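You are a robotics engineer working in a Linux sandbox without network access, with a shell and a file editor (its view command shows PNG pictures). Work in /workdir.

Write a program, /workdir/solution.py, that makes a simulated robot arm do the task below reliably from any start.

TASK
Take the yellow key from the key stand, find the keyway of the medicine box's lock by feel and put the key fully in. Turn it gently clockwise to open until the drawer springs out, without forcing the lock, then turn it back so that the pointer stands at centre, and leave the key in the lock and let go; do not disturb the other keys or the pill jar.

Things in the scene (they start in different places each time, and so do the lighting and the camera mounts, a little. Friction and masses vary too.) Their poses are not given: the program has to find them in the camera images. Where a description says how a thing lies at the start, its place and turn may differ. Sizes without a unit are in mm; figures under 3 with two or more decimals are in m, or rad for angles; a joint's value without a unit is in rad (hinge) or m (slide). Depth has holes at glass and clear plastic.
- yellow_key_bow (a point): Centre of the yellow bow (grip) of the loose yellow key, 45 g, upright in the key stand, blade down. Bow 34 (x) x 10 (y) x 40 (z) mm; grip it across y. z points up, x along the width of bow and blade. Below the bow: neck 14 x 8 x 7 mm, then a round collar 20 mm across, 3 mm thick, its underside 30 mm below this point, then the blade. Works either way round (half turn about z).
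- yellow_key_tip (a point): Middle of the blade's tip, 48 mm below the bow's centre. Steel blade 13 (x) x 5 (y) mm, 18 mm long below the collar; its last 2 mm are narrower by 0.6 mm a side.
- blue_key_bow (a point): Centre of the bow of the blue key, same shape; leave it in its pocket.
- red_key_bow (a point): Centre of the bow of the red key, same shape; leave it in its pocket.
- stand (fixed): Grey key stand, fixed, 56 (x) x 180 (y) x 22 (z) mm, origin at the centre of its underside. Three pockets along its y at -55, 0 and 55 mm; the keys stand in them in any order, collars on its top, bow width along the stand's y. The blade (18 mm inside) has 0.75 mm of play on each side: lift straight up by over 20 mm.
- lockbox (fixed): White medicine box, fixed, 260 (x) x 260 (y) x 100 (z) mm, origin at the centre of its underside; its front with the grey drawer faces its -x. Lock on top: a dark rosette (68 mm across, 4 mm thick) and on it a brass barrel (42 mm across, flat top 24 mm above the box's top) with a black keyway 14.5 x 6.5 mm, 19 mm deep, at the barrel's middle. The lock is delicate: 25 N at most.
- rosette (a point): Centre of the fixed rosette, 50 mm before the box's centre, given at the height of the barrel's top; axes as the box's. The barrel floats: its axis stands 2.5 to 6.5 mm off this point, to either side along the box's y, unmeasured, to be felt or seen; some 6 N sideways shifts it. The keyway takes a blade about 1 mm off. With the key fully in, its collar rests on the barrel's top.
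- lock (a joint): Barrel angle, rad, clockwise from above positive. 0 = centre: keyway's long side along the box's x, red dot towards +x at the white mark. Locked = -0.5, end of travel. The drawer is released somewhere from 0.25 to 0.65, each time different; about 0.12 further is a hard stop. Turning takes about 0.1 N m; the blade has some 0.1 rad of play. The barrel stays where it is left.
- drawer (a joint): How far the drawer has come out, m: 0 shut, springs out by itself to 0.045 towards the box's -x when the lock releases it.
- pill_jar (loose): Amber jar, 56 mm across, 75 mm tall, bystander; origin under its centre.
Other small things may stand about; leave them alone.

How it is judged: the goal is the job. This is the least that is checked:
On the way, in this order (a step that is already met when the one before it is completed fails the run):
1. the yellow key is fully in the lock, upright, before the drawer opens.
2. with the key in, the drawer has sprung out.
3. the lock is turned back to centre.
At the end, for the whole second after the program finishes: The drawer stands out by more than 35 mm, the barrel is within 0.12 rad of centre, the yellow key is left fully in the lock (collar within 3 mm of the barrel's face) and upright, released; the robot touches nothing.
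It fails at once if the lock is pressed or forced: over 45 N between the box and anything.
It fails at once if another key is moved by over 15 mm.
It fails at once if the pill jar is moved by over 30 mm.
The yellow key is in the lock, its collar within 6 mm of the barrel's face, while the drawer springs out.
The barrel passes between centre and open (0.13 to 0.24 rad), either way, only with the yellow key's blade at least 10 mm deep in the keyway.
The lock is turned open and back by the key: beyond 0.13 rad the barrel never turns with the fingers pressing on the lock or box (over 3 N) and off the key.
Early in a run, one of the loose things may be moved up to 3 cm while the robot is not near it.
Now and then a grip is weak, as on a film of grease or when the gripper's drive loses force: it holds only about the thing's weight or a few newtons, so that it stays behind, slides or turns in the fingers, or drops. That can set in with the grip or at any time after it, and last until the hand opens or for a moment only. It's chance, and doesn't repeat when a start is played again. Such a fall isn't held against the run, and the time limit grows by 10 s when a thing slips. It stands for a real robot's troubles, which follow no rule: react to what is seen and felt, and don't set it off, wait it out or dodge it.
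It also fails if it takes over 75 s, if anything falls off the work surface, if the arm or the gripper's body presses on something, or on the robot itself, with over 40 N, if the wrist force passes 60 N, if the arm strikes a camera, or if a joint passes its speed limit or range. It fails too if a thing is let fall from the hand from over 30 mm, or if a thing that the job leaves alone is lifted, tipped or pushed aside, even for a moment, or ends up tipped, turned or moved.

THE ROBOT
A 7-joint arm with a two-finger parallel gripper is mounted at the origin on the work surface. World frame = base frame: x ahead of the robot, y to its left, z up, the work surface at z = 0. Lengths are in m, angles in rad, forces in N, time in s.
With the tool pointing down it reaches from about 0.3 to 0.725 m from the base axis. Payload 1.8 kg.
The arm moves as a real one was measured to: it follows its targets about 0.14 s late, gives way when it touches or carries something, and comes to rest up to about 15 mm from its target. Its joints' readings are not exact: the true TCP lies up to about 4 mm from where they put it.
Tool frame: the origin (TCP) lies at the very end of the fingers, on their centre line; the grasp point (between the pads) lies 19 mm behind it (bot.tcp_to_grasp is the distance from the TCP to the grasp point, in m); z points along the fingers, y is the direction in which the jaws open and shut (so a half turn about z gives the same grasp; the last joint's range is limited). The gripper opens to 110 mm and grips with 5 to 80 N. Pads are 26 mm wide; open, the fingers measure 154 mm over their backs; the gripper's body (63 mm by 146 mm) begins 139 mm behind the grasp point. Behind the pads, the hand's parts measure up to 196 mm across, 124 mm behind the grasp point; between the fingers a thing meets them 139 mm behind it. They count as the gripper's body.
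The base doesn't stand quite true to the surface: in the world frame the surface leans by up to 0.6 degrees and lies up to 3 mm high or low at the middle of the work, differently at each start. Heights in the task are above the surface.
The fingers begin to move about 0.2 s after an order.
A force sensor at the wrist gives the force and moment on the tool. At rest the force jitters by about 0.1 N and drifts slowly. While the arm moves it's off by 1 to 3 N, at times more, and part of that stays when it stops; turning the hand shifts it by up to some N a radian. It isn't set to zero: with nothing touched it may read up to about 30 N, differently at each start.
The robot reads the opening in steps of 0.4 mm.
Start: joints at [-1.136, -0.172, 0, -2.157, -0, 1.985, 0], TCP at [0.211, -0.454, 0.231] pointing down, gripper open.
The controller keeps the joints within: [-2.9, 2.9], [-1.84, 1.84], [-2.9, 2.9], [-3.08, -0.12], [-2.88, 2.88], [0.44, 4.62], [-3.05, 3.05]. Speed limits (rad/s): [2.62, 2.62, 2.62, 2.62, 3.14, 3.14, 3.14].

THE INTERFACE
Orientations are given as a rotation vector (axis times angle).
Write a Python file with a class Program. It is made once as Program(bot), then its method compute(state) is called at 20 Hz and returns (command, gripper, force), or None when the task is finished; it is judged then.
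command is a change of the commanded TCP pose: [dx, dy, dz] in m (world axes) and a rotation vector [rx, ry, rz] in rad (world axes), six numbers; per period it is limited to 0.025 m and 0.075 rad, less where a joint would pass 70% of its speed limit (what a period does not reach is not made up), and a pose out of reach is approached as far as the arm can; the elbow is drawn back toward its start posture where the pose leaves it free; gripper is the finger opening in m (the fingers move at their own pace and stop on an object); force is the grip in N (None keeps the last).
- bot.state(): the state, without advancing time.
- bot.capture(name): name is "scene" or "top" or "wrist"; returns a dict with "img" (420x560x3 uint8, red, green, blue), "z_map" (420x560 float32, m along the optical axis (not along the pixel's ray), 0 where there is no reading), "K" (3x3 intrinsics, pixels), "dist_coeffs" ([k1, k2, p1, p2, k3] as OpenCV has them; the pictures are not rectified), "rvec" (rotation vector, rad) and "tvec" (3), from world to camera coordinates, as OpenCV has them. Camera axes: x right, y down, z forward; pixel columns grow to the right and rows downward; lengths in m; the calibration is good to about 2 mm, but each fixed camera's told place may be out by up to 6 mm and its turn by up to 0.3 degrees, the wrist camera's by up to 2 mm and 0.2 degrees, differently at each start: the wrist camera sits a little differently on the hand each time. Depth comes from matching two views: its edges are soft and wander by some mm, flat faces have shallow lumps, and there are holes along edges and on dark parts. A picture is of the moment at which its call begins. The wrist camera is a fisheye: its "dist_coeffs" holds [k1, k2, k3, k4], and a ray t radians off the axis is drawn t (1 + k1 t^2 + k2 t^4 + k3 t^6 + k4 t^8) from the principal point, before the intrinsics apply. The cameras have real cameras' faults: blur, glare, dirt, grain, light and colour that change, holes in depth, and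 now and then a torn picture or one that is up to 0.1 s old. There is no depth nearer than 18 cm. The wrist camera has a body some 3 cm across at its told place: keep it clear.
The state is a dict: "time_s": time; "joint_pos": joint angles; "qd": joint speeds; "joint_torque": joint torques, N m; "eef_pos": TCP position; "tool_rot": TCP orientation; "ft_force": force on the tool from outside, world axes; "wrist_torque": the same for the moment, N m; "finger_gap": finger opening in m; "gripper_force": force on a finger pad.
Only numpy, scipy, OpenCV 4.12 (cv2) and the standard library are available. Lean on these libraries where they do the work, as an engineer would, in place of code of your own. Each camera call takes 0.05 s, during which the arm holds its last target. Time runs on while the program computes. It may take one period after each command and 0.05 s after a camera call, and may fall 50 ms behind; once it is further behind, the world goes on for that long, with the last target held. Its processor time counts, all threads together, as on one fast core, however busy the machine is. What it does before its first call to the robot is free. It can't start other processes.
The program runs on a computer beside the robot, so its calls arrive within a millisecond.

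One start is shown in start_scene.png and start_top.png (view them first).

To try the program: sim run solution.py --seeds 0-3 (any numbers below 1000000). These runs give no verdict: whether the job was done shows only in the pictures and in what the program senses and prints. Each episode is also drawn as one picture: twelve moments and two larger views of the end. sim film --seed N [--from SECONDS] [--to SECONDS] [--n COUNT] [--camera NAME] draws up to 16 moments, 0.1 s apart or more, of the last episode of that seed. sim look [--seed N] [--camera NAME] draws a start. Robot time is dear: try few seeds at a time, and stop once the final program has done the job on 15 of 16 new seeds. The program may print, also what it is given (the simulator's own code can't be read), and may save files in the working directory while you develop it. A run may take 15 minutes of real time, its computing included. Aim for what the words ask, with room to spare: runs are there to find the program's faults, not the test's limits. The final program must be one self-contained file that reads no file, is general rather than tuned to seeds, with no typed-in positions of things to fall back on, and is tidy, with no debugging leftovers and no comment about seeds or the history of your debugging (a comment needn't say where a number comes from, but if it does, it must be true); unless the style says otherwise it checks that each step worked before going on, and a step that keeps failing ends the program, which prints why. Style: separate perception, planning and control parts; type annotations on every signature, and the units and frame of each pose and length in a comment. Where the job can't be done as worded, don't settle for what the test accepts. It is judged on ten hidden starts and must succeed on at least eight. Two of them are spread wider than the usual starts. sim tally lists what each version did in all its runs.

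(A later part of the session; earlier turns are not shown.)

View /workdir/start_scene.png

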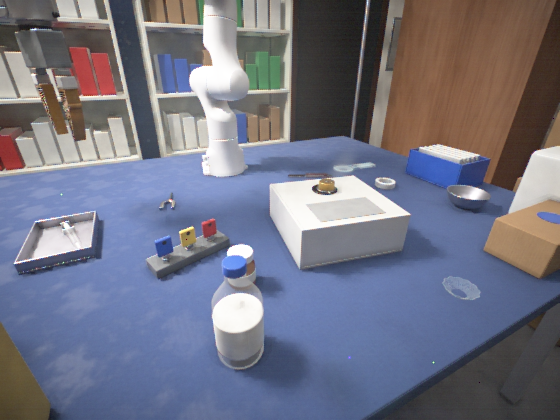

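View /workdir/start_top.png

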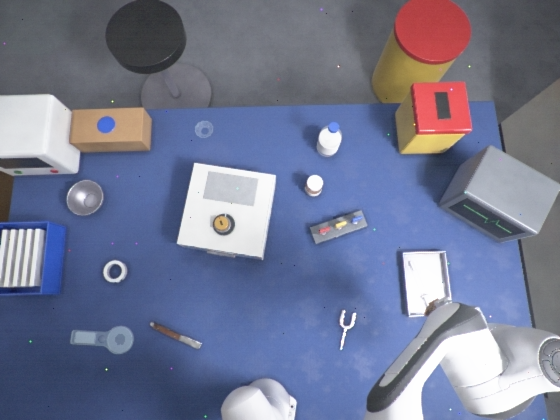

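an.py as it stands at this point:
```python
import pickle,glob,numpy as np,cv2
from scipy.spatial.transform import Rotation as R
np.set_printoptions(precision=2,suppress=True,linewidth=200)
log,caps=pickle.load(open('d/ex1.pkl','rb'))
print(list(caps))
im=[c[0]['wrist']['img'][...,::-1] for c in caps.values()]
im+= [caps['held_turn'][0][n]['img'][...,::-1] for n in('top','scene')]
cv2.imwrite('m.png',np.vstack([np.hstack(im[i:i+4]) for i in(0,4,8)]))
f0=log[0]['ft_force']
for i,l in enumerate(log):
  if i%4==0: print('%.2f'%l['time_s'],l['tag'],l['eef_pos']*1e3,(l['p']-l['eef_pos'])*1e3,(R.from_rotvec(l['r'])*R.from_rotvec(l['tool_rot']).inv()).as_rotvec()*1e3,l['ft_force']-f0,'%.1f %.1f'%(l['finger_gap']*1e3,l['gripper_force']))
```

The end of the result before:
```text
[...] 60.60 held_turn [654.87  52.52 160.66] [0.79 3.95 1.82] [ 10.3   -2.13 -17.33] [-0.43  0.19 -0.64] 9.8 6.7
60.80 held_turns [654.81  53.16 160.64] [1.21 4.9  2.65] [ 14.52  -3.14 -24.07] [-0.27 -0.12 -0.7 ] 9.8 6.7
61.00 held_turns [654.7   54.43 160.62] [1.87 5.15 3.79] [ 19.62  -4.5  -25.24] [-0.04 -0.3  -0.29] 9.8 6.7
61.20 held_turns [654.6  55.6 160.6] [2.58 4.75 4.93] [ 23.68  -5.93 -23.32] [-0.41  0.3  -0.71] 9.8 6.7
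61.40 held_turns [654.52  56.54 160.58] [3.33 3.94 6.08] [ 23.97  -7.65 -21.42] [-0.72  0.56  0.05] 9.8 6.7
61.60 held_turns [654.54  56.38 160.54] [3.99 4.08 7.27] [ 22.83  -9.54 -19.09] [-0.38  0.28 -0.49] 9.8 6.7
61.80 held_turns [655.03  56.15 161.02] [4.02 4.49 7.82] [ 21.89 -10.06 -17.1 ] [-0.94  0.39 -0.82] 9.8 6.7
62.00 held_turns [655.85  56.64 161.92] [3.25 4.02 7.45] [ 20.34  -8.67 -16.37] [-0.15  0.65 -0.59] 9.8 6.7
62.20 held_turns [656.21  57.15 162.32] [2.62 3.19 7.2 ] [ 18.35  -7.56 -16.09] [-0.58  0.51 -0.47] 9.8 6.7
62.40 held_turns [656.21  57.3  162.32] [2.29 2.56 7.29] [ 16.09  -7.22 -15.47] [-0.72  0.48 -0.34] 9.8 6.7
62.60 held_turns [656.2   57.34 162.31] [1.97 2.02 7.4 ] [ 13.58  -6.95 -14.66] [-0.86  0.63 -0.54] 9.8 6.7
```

```bash
cd /workdir; cat > kin.py <<'E'
import numpy as np
A=[0,0,0,.0825,-.0825,0,.088];D=[.333,0,.316,0,.384,0,0];AL=np.array([0,-1,1,1,-1,1,1])*np.pi/2
def frames(q):
    T=np.eye(4);o=[]
    for a,d,al,t in zip(A,D,AL,q):
        ca,sa,c,s=np.cos(al),np.sin(al),np.cos(t),np.sin(t)
        T=T@np.array([[c,-s,0,a],[s*ca,c*ca,-sa,-d*sa],[s*sa,c*sa,ca,d*ca],[0,0,0,1]]);o.append(T)
    return np.array(o)
def jac(q,p):
    F=frames(q);z=F[:,:3,2];return np.vstack([np.cross(z,p-F[:,:3,3]).T,z.T])
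E
cat > an.py <<'E'
import pickle,glob,numpy as np,cv2
from kin import *
from scipy.spatial.transform import Rotation as R
np.set_printoptions(precision=3,suppress=True,linewidth=200)
log,caps=pickle.load(open('d/ex1.pkl','rb'))
for i in(0,200,700):
    l=log[i];T=frames(l['joint_pos'])[-1];print(T[:3,:3].T@(l['eef_pos']-T[:3,3]),R.from_matrix(T[:3,:3].T@R.from_rotvec(l['tool_rot']).as_matrix()).as_rotvec())
for i in range(170,510,4):
    l=log[i];m=log[i-1];e=np.r_[m['p']-l['eef_pos'],(R.from_rotvec(m['r'])*R.from_rotvec(l['tool_rot']).inv()).as_rotvec()]
    J=jac(l['joint_pos'],l['eef_pos'])
    print('%.2f'%l['time_s'],np.round(np.linalg.pinv(J)@e*1e3,1),np.round((l['joint_pos']-log[200]['joint_pos'])*1e3,1),np.round(l['joint_torque']-log[200]['joint_torque'],2))
print(log[200]['joint_pos'],log[780]['joint_pos'])
E
python3 an.py
```

```text
[ 0.    -0.     0.348] [0. 0. 0.]
[ 0.    -0.     0.348] [0. 0. 0.]
[-0.    -0.     0.348] [ 0. -0. -0.]
8.70 [ -6.1 -40.7   5.  -46.4  14.   14.1 -16.2] [-12.8   7.5  15.   11.5  -5.6  -2.7   3.2] [-0.03 -0.35  0.23 -0.44 -0.01 -0.13 -0.02]
8.90 [ -6.1 -38.1   4.8 -44.4  14.1  15.  -16.2] [-10.5   2.5  12.5   5.4  -4.7  -2.6   2.7] [-0.02 -0.15  0.22 -0.35  0.04 -0.03 -0.06]
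9.10 [ -6.  -35.8   4.8 -41.1  14.2  16.  -16.3] [-8.5  0.2 10.   1.2 -3.9 -2.6  2.3] [-0.04 -0.18  0.22 -0.28  0.07 -0.01 -0.03]
9.30 [ -5.9 -34.9   4.9 -39.2  14.1  15.7 -16.3] [-6.7  0.   7.8  0.1 -3.  -1.4  1.8] [-0.01 -0.18  0.13 -0.27  0.06  0.02 -0.07]
9.50 [ -5.8 -34.2   4.9 -38.   14.1  14.9 -16.3] [-5.   0.   5.8  0.  -2.1 -0.6  1.3] [ 0.01 -0.1   0.11 -0.31  0.06  0.03 -0.  ]
9.70 [ -5.8 -33.4   4.9 -36.8  14.1  14.3 -16.3] [-3.4  0.   4.   0.  -1.4 -0.2  0.9] [-0.02 -0.15  0.12 -0.2   0.02 -0.02 -0.01]
10.05 [ -5.8 -32.8   4.8 -35.9  14.1  13.9 -16.4] [-1.8  0.   2.2  0.  -0.8 -0.1  0.6] [-0.03 -0.09  0.09 -0.15 -0.   -0.02 -0.09]
10.25 [ -5.7 -31.2   4.8 -33.5  14.   13.  -16.4] [-0.6  0.   0.7  0.  -0.3 -0.   0.2] [-0.04 -0.02  0.09 -0.13 -0.02  0.01 -0.07]
10.45 [ -5.6 -29.    4.8 -30.1  14.   11.9 -16.4] [ 0.6  0.  -0.7  0.   0.2  0.  -0.2] [-0.02  0.06  0.08  0.01  0.06  0.02 -0.04]
10.65 [ -5.6 -26.5   4.8 -26.3  13.9  10.6 -16.4] [ 1.7  0.  -2.1  0.   0.7  0.1 -0.5] [-0.03  0.13  0.06  0.19  0.02  0.01 -0.06]
10.85 [ -5.5 -24.    4.8 -22.7  13.9   9.3 -16.4] [ 2.6  0.  -3.3  0.   1.1  0.2 -0.9] [-0.03  0.28  0.04  0.32  0.06  0.01 -0.06]
11.05 [ -5.4 -22.1   4.8 -19.7  13.8   8.3 -16.4] [ 3.5  0.  -4.5  0.   1.5  0.2 -1.2] [-0.03  0.35  0.05  0.45  0.07 -0.02 -0.09]
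11.25 [ -5.4 -20.9   4.8 -18.   13.8   7.7 -16.4] [ 4.3  0.  -5.5  0.   1.8  0.3 -1.5] [-0.02  0.37 -0.01  0.51  0.07 -0.04 -0.1 ]
11.45 [ -5.3 -20.8   4.9 -17.8  13.8   7.6 -16.4] [ 5.1  0.  -6.5  0.   2.2  0.3 -1.7] [-0.05  0.37 -0.04  0.56  0.02 -0.05 -0.05]
11.65 [ -5.3 -20.8   4.9 -17.8  13.8   7.5 -16.4] [ 5.8  0.  -7.3  0.   2.5  0.3 -1.9] [ 0.02  0.39  0.02  0.53  0.01 -0.03 -0.03]
11.85 [ -5.3 -22.    4.9 -19.6  13.9   8.2 -16.4] [ 6.5 -0.  -8.1  0.   2.8  0.3 -2. ] [-0.02  0.37 -0.04  0.51  0.05 -0.   -0.05]
12.05 [ -5.4 -25.3   4.9 -24.4  13.9   9.7 -16.3] [ 7.2  0.  -8.7  0.   3.   0.3 -2.1] [-0.    0.22 -0.08  0.33  0.09 -0.05 -0.05]
12.25 [ -5.4 -29.8   4.9 -31.2  14.   12.  -16.3] [ 7.9  0.  -9.3  0.   3.3  0.3 -2.2] [-0.02  0.06 -0.09  0.06  0.08 -0.04 -0.04]
12.45 [ -5.5 -34.9   4.9 -38.7  14.1  14.5 -16.3] [ 8.6  0.  -9.8  0.   3.5  0.3 -2.2] [-0.02 -0.14 -0.11 -0.29  0.03  0.01 -0.03]
12.65 [ -5.6 -39.3   4.9 -45.2  14.1  16.7 -16.2] [  9.2  -0.5 -10.3  -0.8   3.8   0.5  -2.2] [ 0.01 -0.28 -0.1  -0.36  0.11  0.01 -0.03]
12.85 [ -5.6 -40.1   4.8 -46.2  14.2  17.  -16.3] [  9.8  -3.5 -10.8  -5.5   4.    1.9  -2.2] [-0.02 -0.15 -0.04 -0.31  0.04  0.   -0.07]
13.05 [ -5.6 -38.5   4.8 -43.9  14.3  16.5 -16.3] [ 10.3  -7.4 -11.2 -11.    4.2   3.4  -2.2] [-0.04  0.   -0.09 -0.25  0.09  0.01 -0.04]
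13.25 [ -5.6 -36.3   4.7 -40.9  14.3  15.7 -16.4] [ 10.7  -9.9 -11.7 -14.3   4.4   4.3  -2.2] [-0.03  0.14 -0.11 -0.32  0.06  0.01 -0.09]
13.45 [ -5.6 -35.7   4.7 -40.   14.3  15.4 -16.5] [ 11.  -10.4 -12.1 -15.2   4.5   4.6  -2.2] [ 0.    0.16 -0.18 -0.37 -0.01 -0.03 -0.07]
13.65 [ -5.5 -35.1   4.7 -39.   14.3  15.  -16.5] [ 11.4 -10.4 -12.5 -15.3   4.6   4.7  -2.3] [-0.01  0.08 -0.12 -0.3   0.06 -0.01 -0.08]
13.85 [ -5.5 -33.5   4.7 -36.6  14.3  14.2 -16.6] [ 11.7 -10.4 -12.9 -15.3   4.8   4.8  -2.4] [-0.04  0.18 -0.15 -0.24  0.08  0.07 -0.07]
14.05 [ -5.5 -31.3   4.7 -33.3  14.2  13.  -16.6] [ 11.9 -10.4 -13.2 -15.3   4.9   4.8  -2.5] [ 0.01  0.33 -0.08 -0.13 -0.    0.01 -0.02]
14.25 [ -5.4 -28.8   4.7 -29.6  14.2  11.7 -16.6] [ 12.1 -10.4 -13.6 -15.3   5.    4.9  -2.7] [-0.07  0.37 -0.16  0.03  0.03 -0.03 -0.04]
14.45 [ -5.4 -26.4   4.7 -26.   14.1  10.5 -16.6] [ 12.2 -10.4 -13.9 -15.3   5.1   5.   -2.8] [-0.    0.45 -0.14  0.17  0.06  0.01 -0.09]
14.65 [ -5.3 -24.4   4.7 -23.1  14.1   9.5 -16.6] [ 12.4 -10.4 -14.2 -15.3   5.2   5.   -2.9] [-0.01  0.6  -0.12  0.26  0.05  0.02 -0.05]
14.85 [ -5.3 -23.2   4.8 -21.4  14.1   8.9 -16.6] [ 12.5 -10.4 -14.5 -15.3   5.2   5.1  -3. ] [-0.07  0.59 -0.07  0.35  0.05  0.02 -0.04]
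15.05 [ -5.3 -23.1   4.8 -21.1  14.1   8.8 -16.6] [ 12.6 -10.4 -14.7 -15.3   5.3   5.1  -3.1] [-0.    0.66 -0.17  0.41  0.05  0.01 -0.03]
15.25 [ -5.3 -23.1   4.8 -21.1  14.1   8.8 -16.6] [ 12.8 -10.4 -14.9 -15.3   5.4   5.1  -3.2] [-0.    0.64 -0.16  0.39 -0.    0.06 -0.03]
15.45 [ -5.1 -23.    4.8 -21.   14.1   8.7 -16.3] [ 13.  -10.4 -15.  -15.3   5.4   5.1  -3.2] [-0.01  0.59 -0.13  0.38  0.1  -0.   -0.05]
15.65 [ -4.8 -22.9   4.9 -20.8  14.    8.7 -15.5] [ 13.4 -10.4 -15.  -15.3   5.5   5.1  -3.2] [ 0.01  0.65 -0.14  0.42  0.03 -0.04 -0.04]
15.85 [ -4.5 -22.7   4.9 -20.5  13.9   8.5 -14.4] [ 14.3 -10.4 -15.  -15.3   5.6   5.1  -3.2] [-0.04  0.64 -0.15  0.42  0.05  0.03 -0.04]
16.05 [ -4.3 -22.5   4.8 -20.2  13.8   8.4 -13.2] [ 15.3 -10.4 -15.  -15.3   5.7   5.2  -3.2] [-0.06  0.65 -0.16  0.45  0.05 -0.03  0.08]
16.25 [ -4.1 -22.2   4.6 -19.9  13.7   8.3 -12.1] [ 16.4 -10.4 -15.  -15.3   5.8   5.2  -3.2] [-0.03  0.66 -0.11  0.46  0.06  0.01  0.07]
16.45 [ -4.  -22.1   4.4 -19.6  13.7   8.2 -11.2] [ 17.5 -10.4 -15.  -15.3   5.9   5.2  -3.2] [ 0.    0.66 -0.05  0.39  0.1  -0.01  0.07]
16.65 [ -4.1 -21.9   4.3 -19.4  13.6   8.1 -10.7] [ 18.2 -10.4 -15.  -15.3   6.    5.2  -3.2] [-0.04  0.69 -0.12  0.49  0.05 -0.03  0.12]
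16.85 [ -4.2 -21.9   4.1 -19.4  13.6   8.1 -10.6] [ 18.6 -10.4 -15.  -15.3   6.1   5.2  -3.2] [-0.02  0.67 -0.16  0.52  0.02 -0.02  0.09]
17.05 [ -4.2 -21.9   4.1 -19.4  13.6   8.1 -10.6] [ 18.6 -10.4 -15.  -15.3   6.1   5.2  -3.2] [ 0.02  0.65 -0.11  0.48  0.02  0.02  0.12]
17.25 [ -4.6 -22.    4.  -19.6  13.7   8.2 -11.3] [ 18.6 -10.4 -15.2 -15.3   6.2   5.2  -3.2] [-0.04  0.72 -0.16  0.41  0.08  0.01  0.07]
17.45 [ -5.3 -22.3   3.8 -20.   14.    8.3 -13. ] [ 18.6 -10.4 -15.9 -15.3   6.2   5.2  -3.2] [-0.14  0.65 -0.19  0.45  0.1   0.01 -0.  ]
17.65 [ -6.2 -22.8   3.9 -20.6  14.5   8.5 -15.5] [ 18.6 -10.4 -17.5 -15.3   6.2   5.2  -3.2] [-0.28  0.61 -0.2   0.4   0.05 -0.01  0.01]
17.85 [ -7.  -23.2   4.1 -21.3  15.2   8.7 -18.3] [ 18.6 -10.4 -19.5 -15.3   6.2   5.2  -3.2] [-0.4   0.63 -0.15  0.36  0.01 -0.01 -0.09]
18.05 [ -7.5 -23.7   4.1 -21.9  15.7   8.9 -19.6] [ 18.6 -10.4 -21.7 -15.3   6.5   5.2  -4.7] [-0.46  0.56 -0.2   0.38  0.04 -0.02 -0.06]
18.25 [ -7.6 -24.    4.2 -22.4  16.1   9.  -19.9] [ 18.6 -10.4 -23.7 -15.3   6.8   5.2  -6.8] [-0.67  0.56 -0.22  0.3  -0.   -0.03 -0.05]
18.45 [ -7.6 -24.2   4.3 -22.6  16.4   9.1 -19.7] [ 18.6 -10.4 -25.2 -15.3   7.    5.2  -8.4] [-0.67  0.5  -0.19  0.39  0.1  -0.04 -0.05]
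18.65 [ -7.3 -24.2   4.5 -22.7  16.5   9.1 -19.3] [ 18.6 -10.4 -25.9 -15.3   7.    5.2  -9.1] [-0.78  0.56 -0.2   0.31  0.06  0.01 -0.05]
18.85 [ -7.3 -24.2   4.5 -22.7  16.5   9.1 -19.3] [ 18.6 -10.4 -25.9 -15.3   7.    5.2  -9.1] [-0.76  0.58 -0.22  0.33  0.05 -0.02 -0.05]
19.05 [ -7.1 -24.2   4.6 -22.6  16.5   9.  -19. ] [ 18.6 -10.4 -25.9 -15.3   7.    5.2  -9.1] [-0.71  0.54 -0.19  0.32  0.13  0.01 -0.07]
19.25 [ -6.5 -24.    4.8 -22.4  16.4   9.  -18.1] [ 18.6 -10.4 -25.9 -15.3   7.1   5.2  -9.1] [-0.52  0.58 -0.1   0.34  0.09 -0.03 -0.01]
19.45 [ -5.7 -23.8   5.2 -22.1  16.1   8.9 -17. ] [ 18.6 -10.4 -25.9 -15.3   7.2   5.2  -9.1] [-0.34  0.57  0.11  0.38  0.06  0.02 -0.05]
19.65 [ -4.8 -23.6   5.5 -21.8  15.7   8.8 -15.7] [ 18.6 -10.4 -25.9 -15.3   7.4   5.2  -9.1] [-0.19  0.54  0.29  0.33  0.02  0.01 -0.03]
19.85 [ -4.  -23.4   5.8 -21.5  15.4   8.7 -14.5] [ 18.7 -10.4 -25.9 -15.3   7.6   5.2  -9.1] [ 0.02  0.57  0.53  0.39  0.05 -0.03 -0.08]
20.05 [ -3.8 -23.3   5.7 -21.3  15.3   8.6 -13.5] [ 19.6 -10.4 -25.9 -15.3   7.8   5.2  -9.1] [-0.02  0.56  0.51  0.42  0.04  0.01  0.02]
20.25 [ -4.  -23.2   5.5 -21.1  15.3   8.6 -13. ] [ 20.5 -10.4 -25.9 -15.3   7.8   5.2  -9.1] [-0.09  0.56  0.43  0.44  0.07  0.01 -0.02]
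20.45 [ -4.1 -23.1   5.3 -21.1  15.4   8.6 -13. ] [ 20.8 -10.4 -25.9 -15.3   7.8   5.2  -9.1] [-0.08  0.55  0.47  0.42 -0.01  0.01  0.04]
20.65 [ -4.1 -23.1   5.3 -21.1  15.4   8.6 -13. ] [ 20.9 -10.4 -25.9 -15.3   7.8   5.2  -9.1] [-0.05  0.57  0.47  0.43  0.04  0.    0.03]
20.85 [ -4.1 -23.3   5.3 -20.8  15.4   8.1 -13. ] [ 20.9 -10.4 -25.9 -15.3   7.8   5.2  -9.1] [-0.06  0.55  0.45  0.41  0.08 -0.    0.02]
21.05 [ -4.1 -23.7   5.3 -20.   15.4   7.  -13. ] [ 20.9 -10.4 -25.9 -15.3   7.8   5.2  -9.1] [-0.05  0.38  0.43  0.54 -0.01  0.03  0.02]
21.25 [ -4.1 -24.2   5.3 -19.   15.4   5.4 -13. ] [ 20.9 -10.4 -25.9 -15.3   7.8   5.2  -9.1] [-0.02  0.2   0.42  0.7   0.02 -0.03 -0.01]
21.45 [ -4.1 -24.8   5.4 -17.8  15.4   3.6 -13. ] [ 20.9 -10.4 -25.9 -15.3   7.8   5.2  -9.1] [-0.04  0.03  0.43  0.85  0.12 -0.06  0.06]
21.65 [ -4.1 -24.8   5.3 -16.7  15.4   1.9 -13. ] [ 20.9 -11.  -25.9 -15.3   7.8   5.2  -9.1] [ 0.01  0.05  0.43  0.87  0.07 -0.11  0.06]
21.85 [ -4.1 -24.2   5.3 -15.7  15.5   0.5 -13. ] [ 20.9 -12.1 -25.9 -15.3   7.8   5.2  -9.1] [-0.05  0.09  0.46  0.86  0.03 -0.11  0.07]
22.05 [ -4.1 -23.6   5.3 -15.1  15.5  -0.4 -13. ] [ 20.9 -13.  -25.9 -15.3   7.8   5.2  -9.1] [-0.08  0.11  0.44  0.99  0.1  -0.22  0.02]
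22.25 [ -4.1 -23.3   5.3 -15.   15.5  -0.5 -13. ] [ 20.9 -13.3 -25.9 -15.3   7.8   5.2  -9.1] [-0.02  0.15  0.38  1.    0.09 -0.17  0.05]
22.45 [ -4.1 -23.2   5.3 -15.   15.5  -0.5 -13. ] [ 20.9 -13.3 -25.9 -15.3   7.8   5.2  -9.1] [-0.04  0.14  0.4   0.94 -0.01 -0.13  0.  ]
22.65 [ -4.1 -23.    5.3 -15.6  15.5   0.4 -13. ] [ 20.9 -13.3 -25.9 -15.3   7.9   5.2  -9.1] [-0.02  0.26  0.45  0.87  0.09 -0.16  0.06]
22.85 [ -4.1 -22.2   5.3 -17.1  15.4   2.7 -13. ] [ 20.9 -13.3 -25.9 -15.3   7.9   5.2  -9.1] [-0.04  0.51  0.37  0.66  0.03 -0.15  0.05]
23.05 [ -4.1 -21.1   5.3 -19.2  15.4   5.8 -13. ] [ 20.9 -13.3 -25.9 -15.3   7.9   5.2  -9.1] [-0.04  0.91  0.45  0.36 -0.   -0.16  0.03]
23.25 [ -4.1 -19.9   5.3 -21.6  15.3   9.4 -13. ] [ 20.9 -13.3 -25.9 -15.3   7.9   5.2  -9.1] [-0.04  1.37  0.43  0.03  0.01 -0.07  0.01]
23.45 [ -4.1 -18.7   5.3 -23.8  15.3  12.8 -13. ] [ 20.9 -13.3 -25.9 -15.3   7.9   5.2  -9.1] [ 0.    1.82  0.44 -0.38  0.07 -0.07  0.04]
23.65 [ -4.1 -17.8   5.3 -24.6  15.2  15.4 -13. ] [ 20.9 -13.3 -25.9 -16.4   8.    5.5  -9.1] [-0.03  1.89  0.41 -0.4  -0.01  0.01  0.02]
23.85 [ -4.1 -17.2   5.3 -23.3  15.2  15.  -13. ] [ 20.9 -13.3 -25.9 -18.8   8.    7.5  -9.1] [-0.03  1.93  0.39 -0.27  0.1   0.01  0.1 ]
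24.05 [ -4.1 -17.1   5.3 -22.   15.2  13.9 -13. ] [ 20.9 -13.3 -25.9 -20.2   8.    8.8  -9.1] [-0.01  1.94  0.41 -0.26  0.04 -0.02  0.04]
24.25 [ -4.1 -17.1   5.3 -21.9  15.2  13.8 -13. ] [ 20.9 -13.3 -25.9 -20.3   8.    8.9  -9.1] [-0.04  1.89  0.38 -0.39  0.09  0.02  0.03]
24.45 [ -4.1 -17.3   5.3 -21.6  15.2  13.3 -13. ] [ 20.9 -13.3 -25.9 -20.3   8.    9.   -9.1] [-0.08  1.89  0.41 -0.3   0.04  0.03  0.01]
24.65 [ -4.1 -17.6   5.3 -20.9  15.2  12.2 -13. ] [ 20.9 -13.3 -25.9 -20.3   8.    9.   -9.1] [ 0.    1.74  0.36 -0.21 -0.01  0.02  0.02]
24.85 [ -4.1 -18.2   5.3 -19.8  15.3  10.6 -13. ] [ 20.9 -13.3 -25.9 -20.3   8.    9.   -9.1] [-0.02  1.59  0.4  -0.02  0.07 -0.02  0.02]
25.05 [ -4.1 -18.8   5.3 -18.7  15.3   8.8 -13. ] [ 20.9 -13.3 -25.9 -20.3   8.    8.9  -9.1] [-0.04  1.33  0.41  0.17  0.05 -0.02  0.07]
25.25 [ -4.1 -19.4   5.3 -17.5  15.3   7.1 -13. ] [ 20.9 -13.3 -25.9 -20.3   8.    9.   -9.1] [-0.01  1.12  0.43  0.3   0.08 -0.03  0.02]
25.45 [ -4.1 -19.9   5.3 -16.6  15.3   5.7 -13. ] [ 20.9 -13.3 -25.9 -20.3   8.    9.   -9.1] [-0.07  0.9   0.44  0.49  0.04 -0.11  0.08]
25.65 [ -4.1 -20.2   5.3 -16.1  15.3   4.9 -13.1] [ 20.9 -13.3 -25.9 -20.3   8.    9.   -9.1] [-0.05  0.83  0.37  0.57  0.01 -0.09  0.03]
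[ 0.054  0.357  0.037 -1.659 -0.015  2.015 -0.117] [-0.153  0.091 -0.024 -2.406  0.     2.498  1.318]
```

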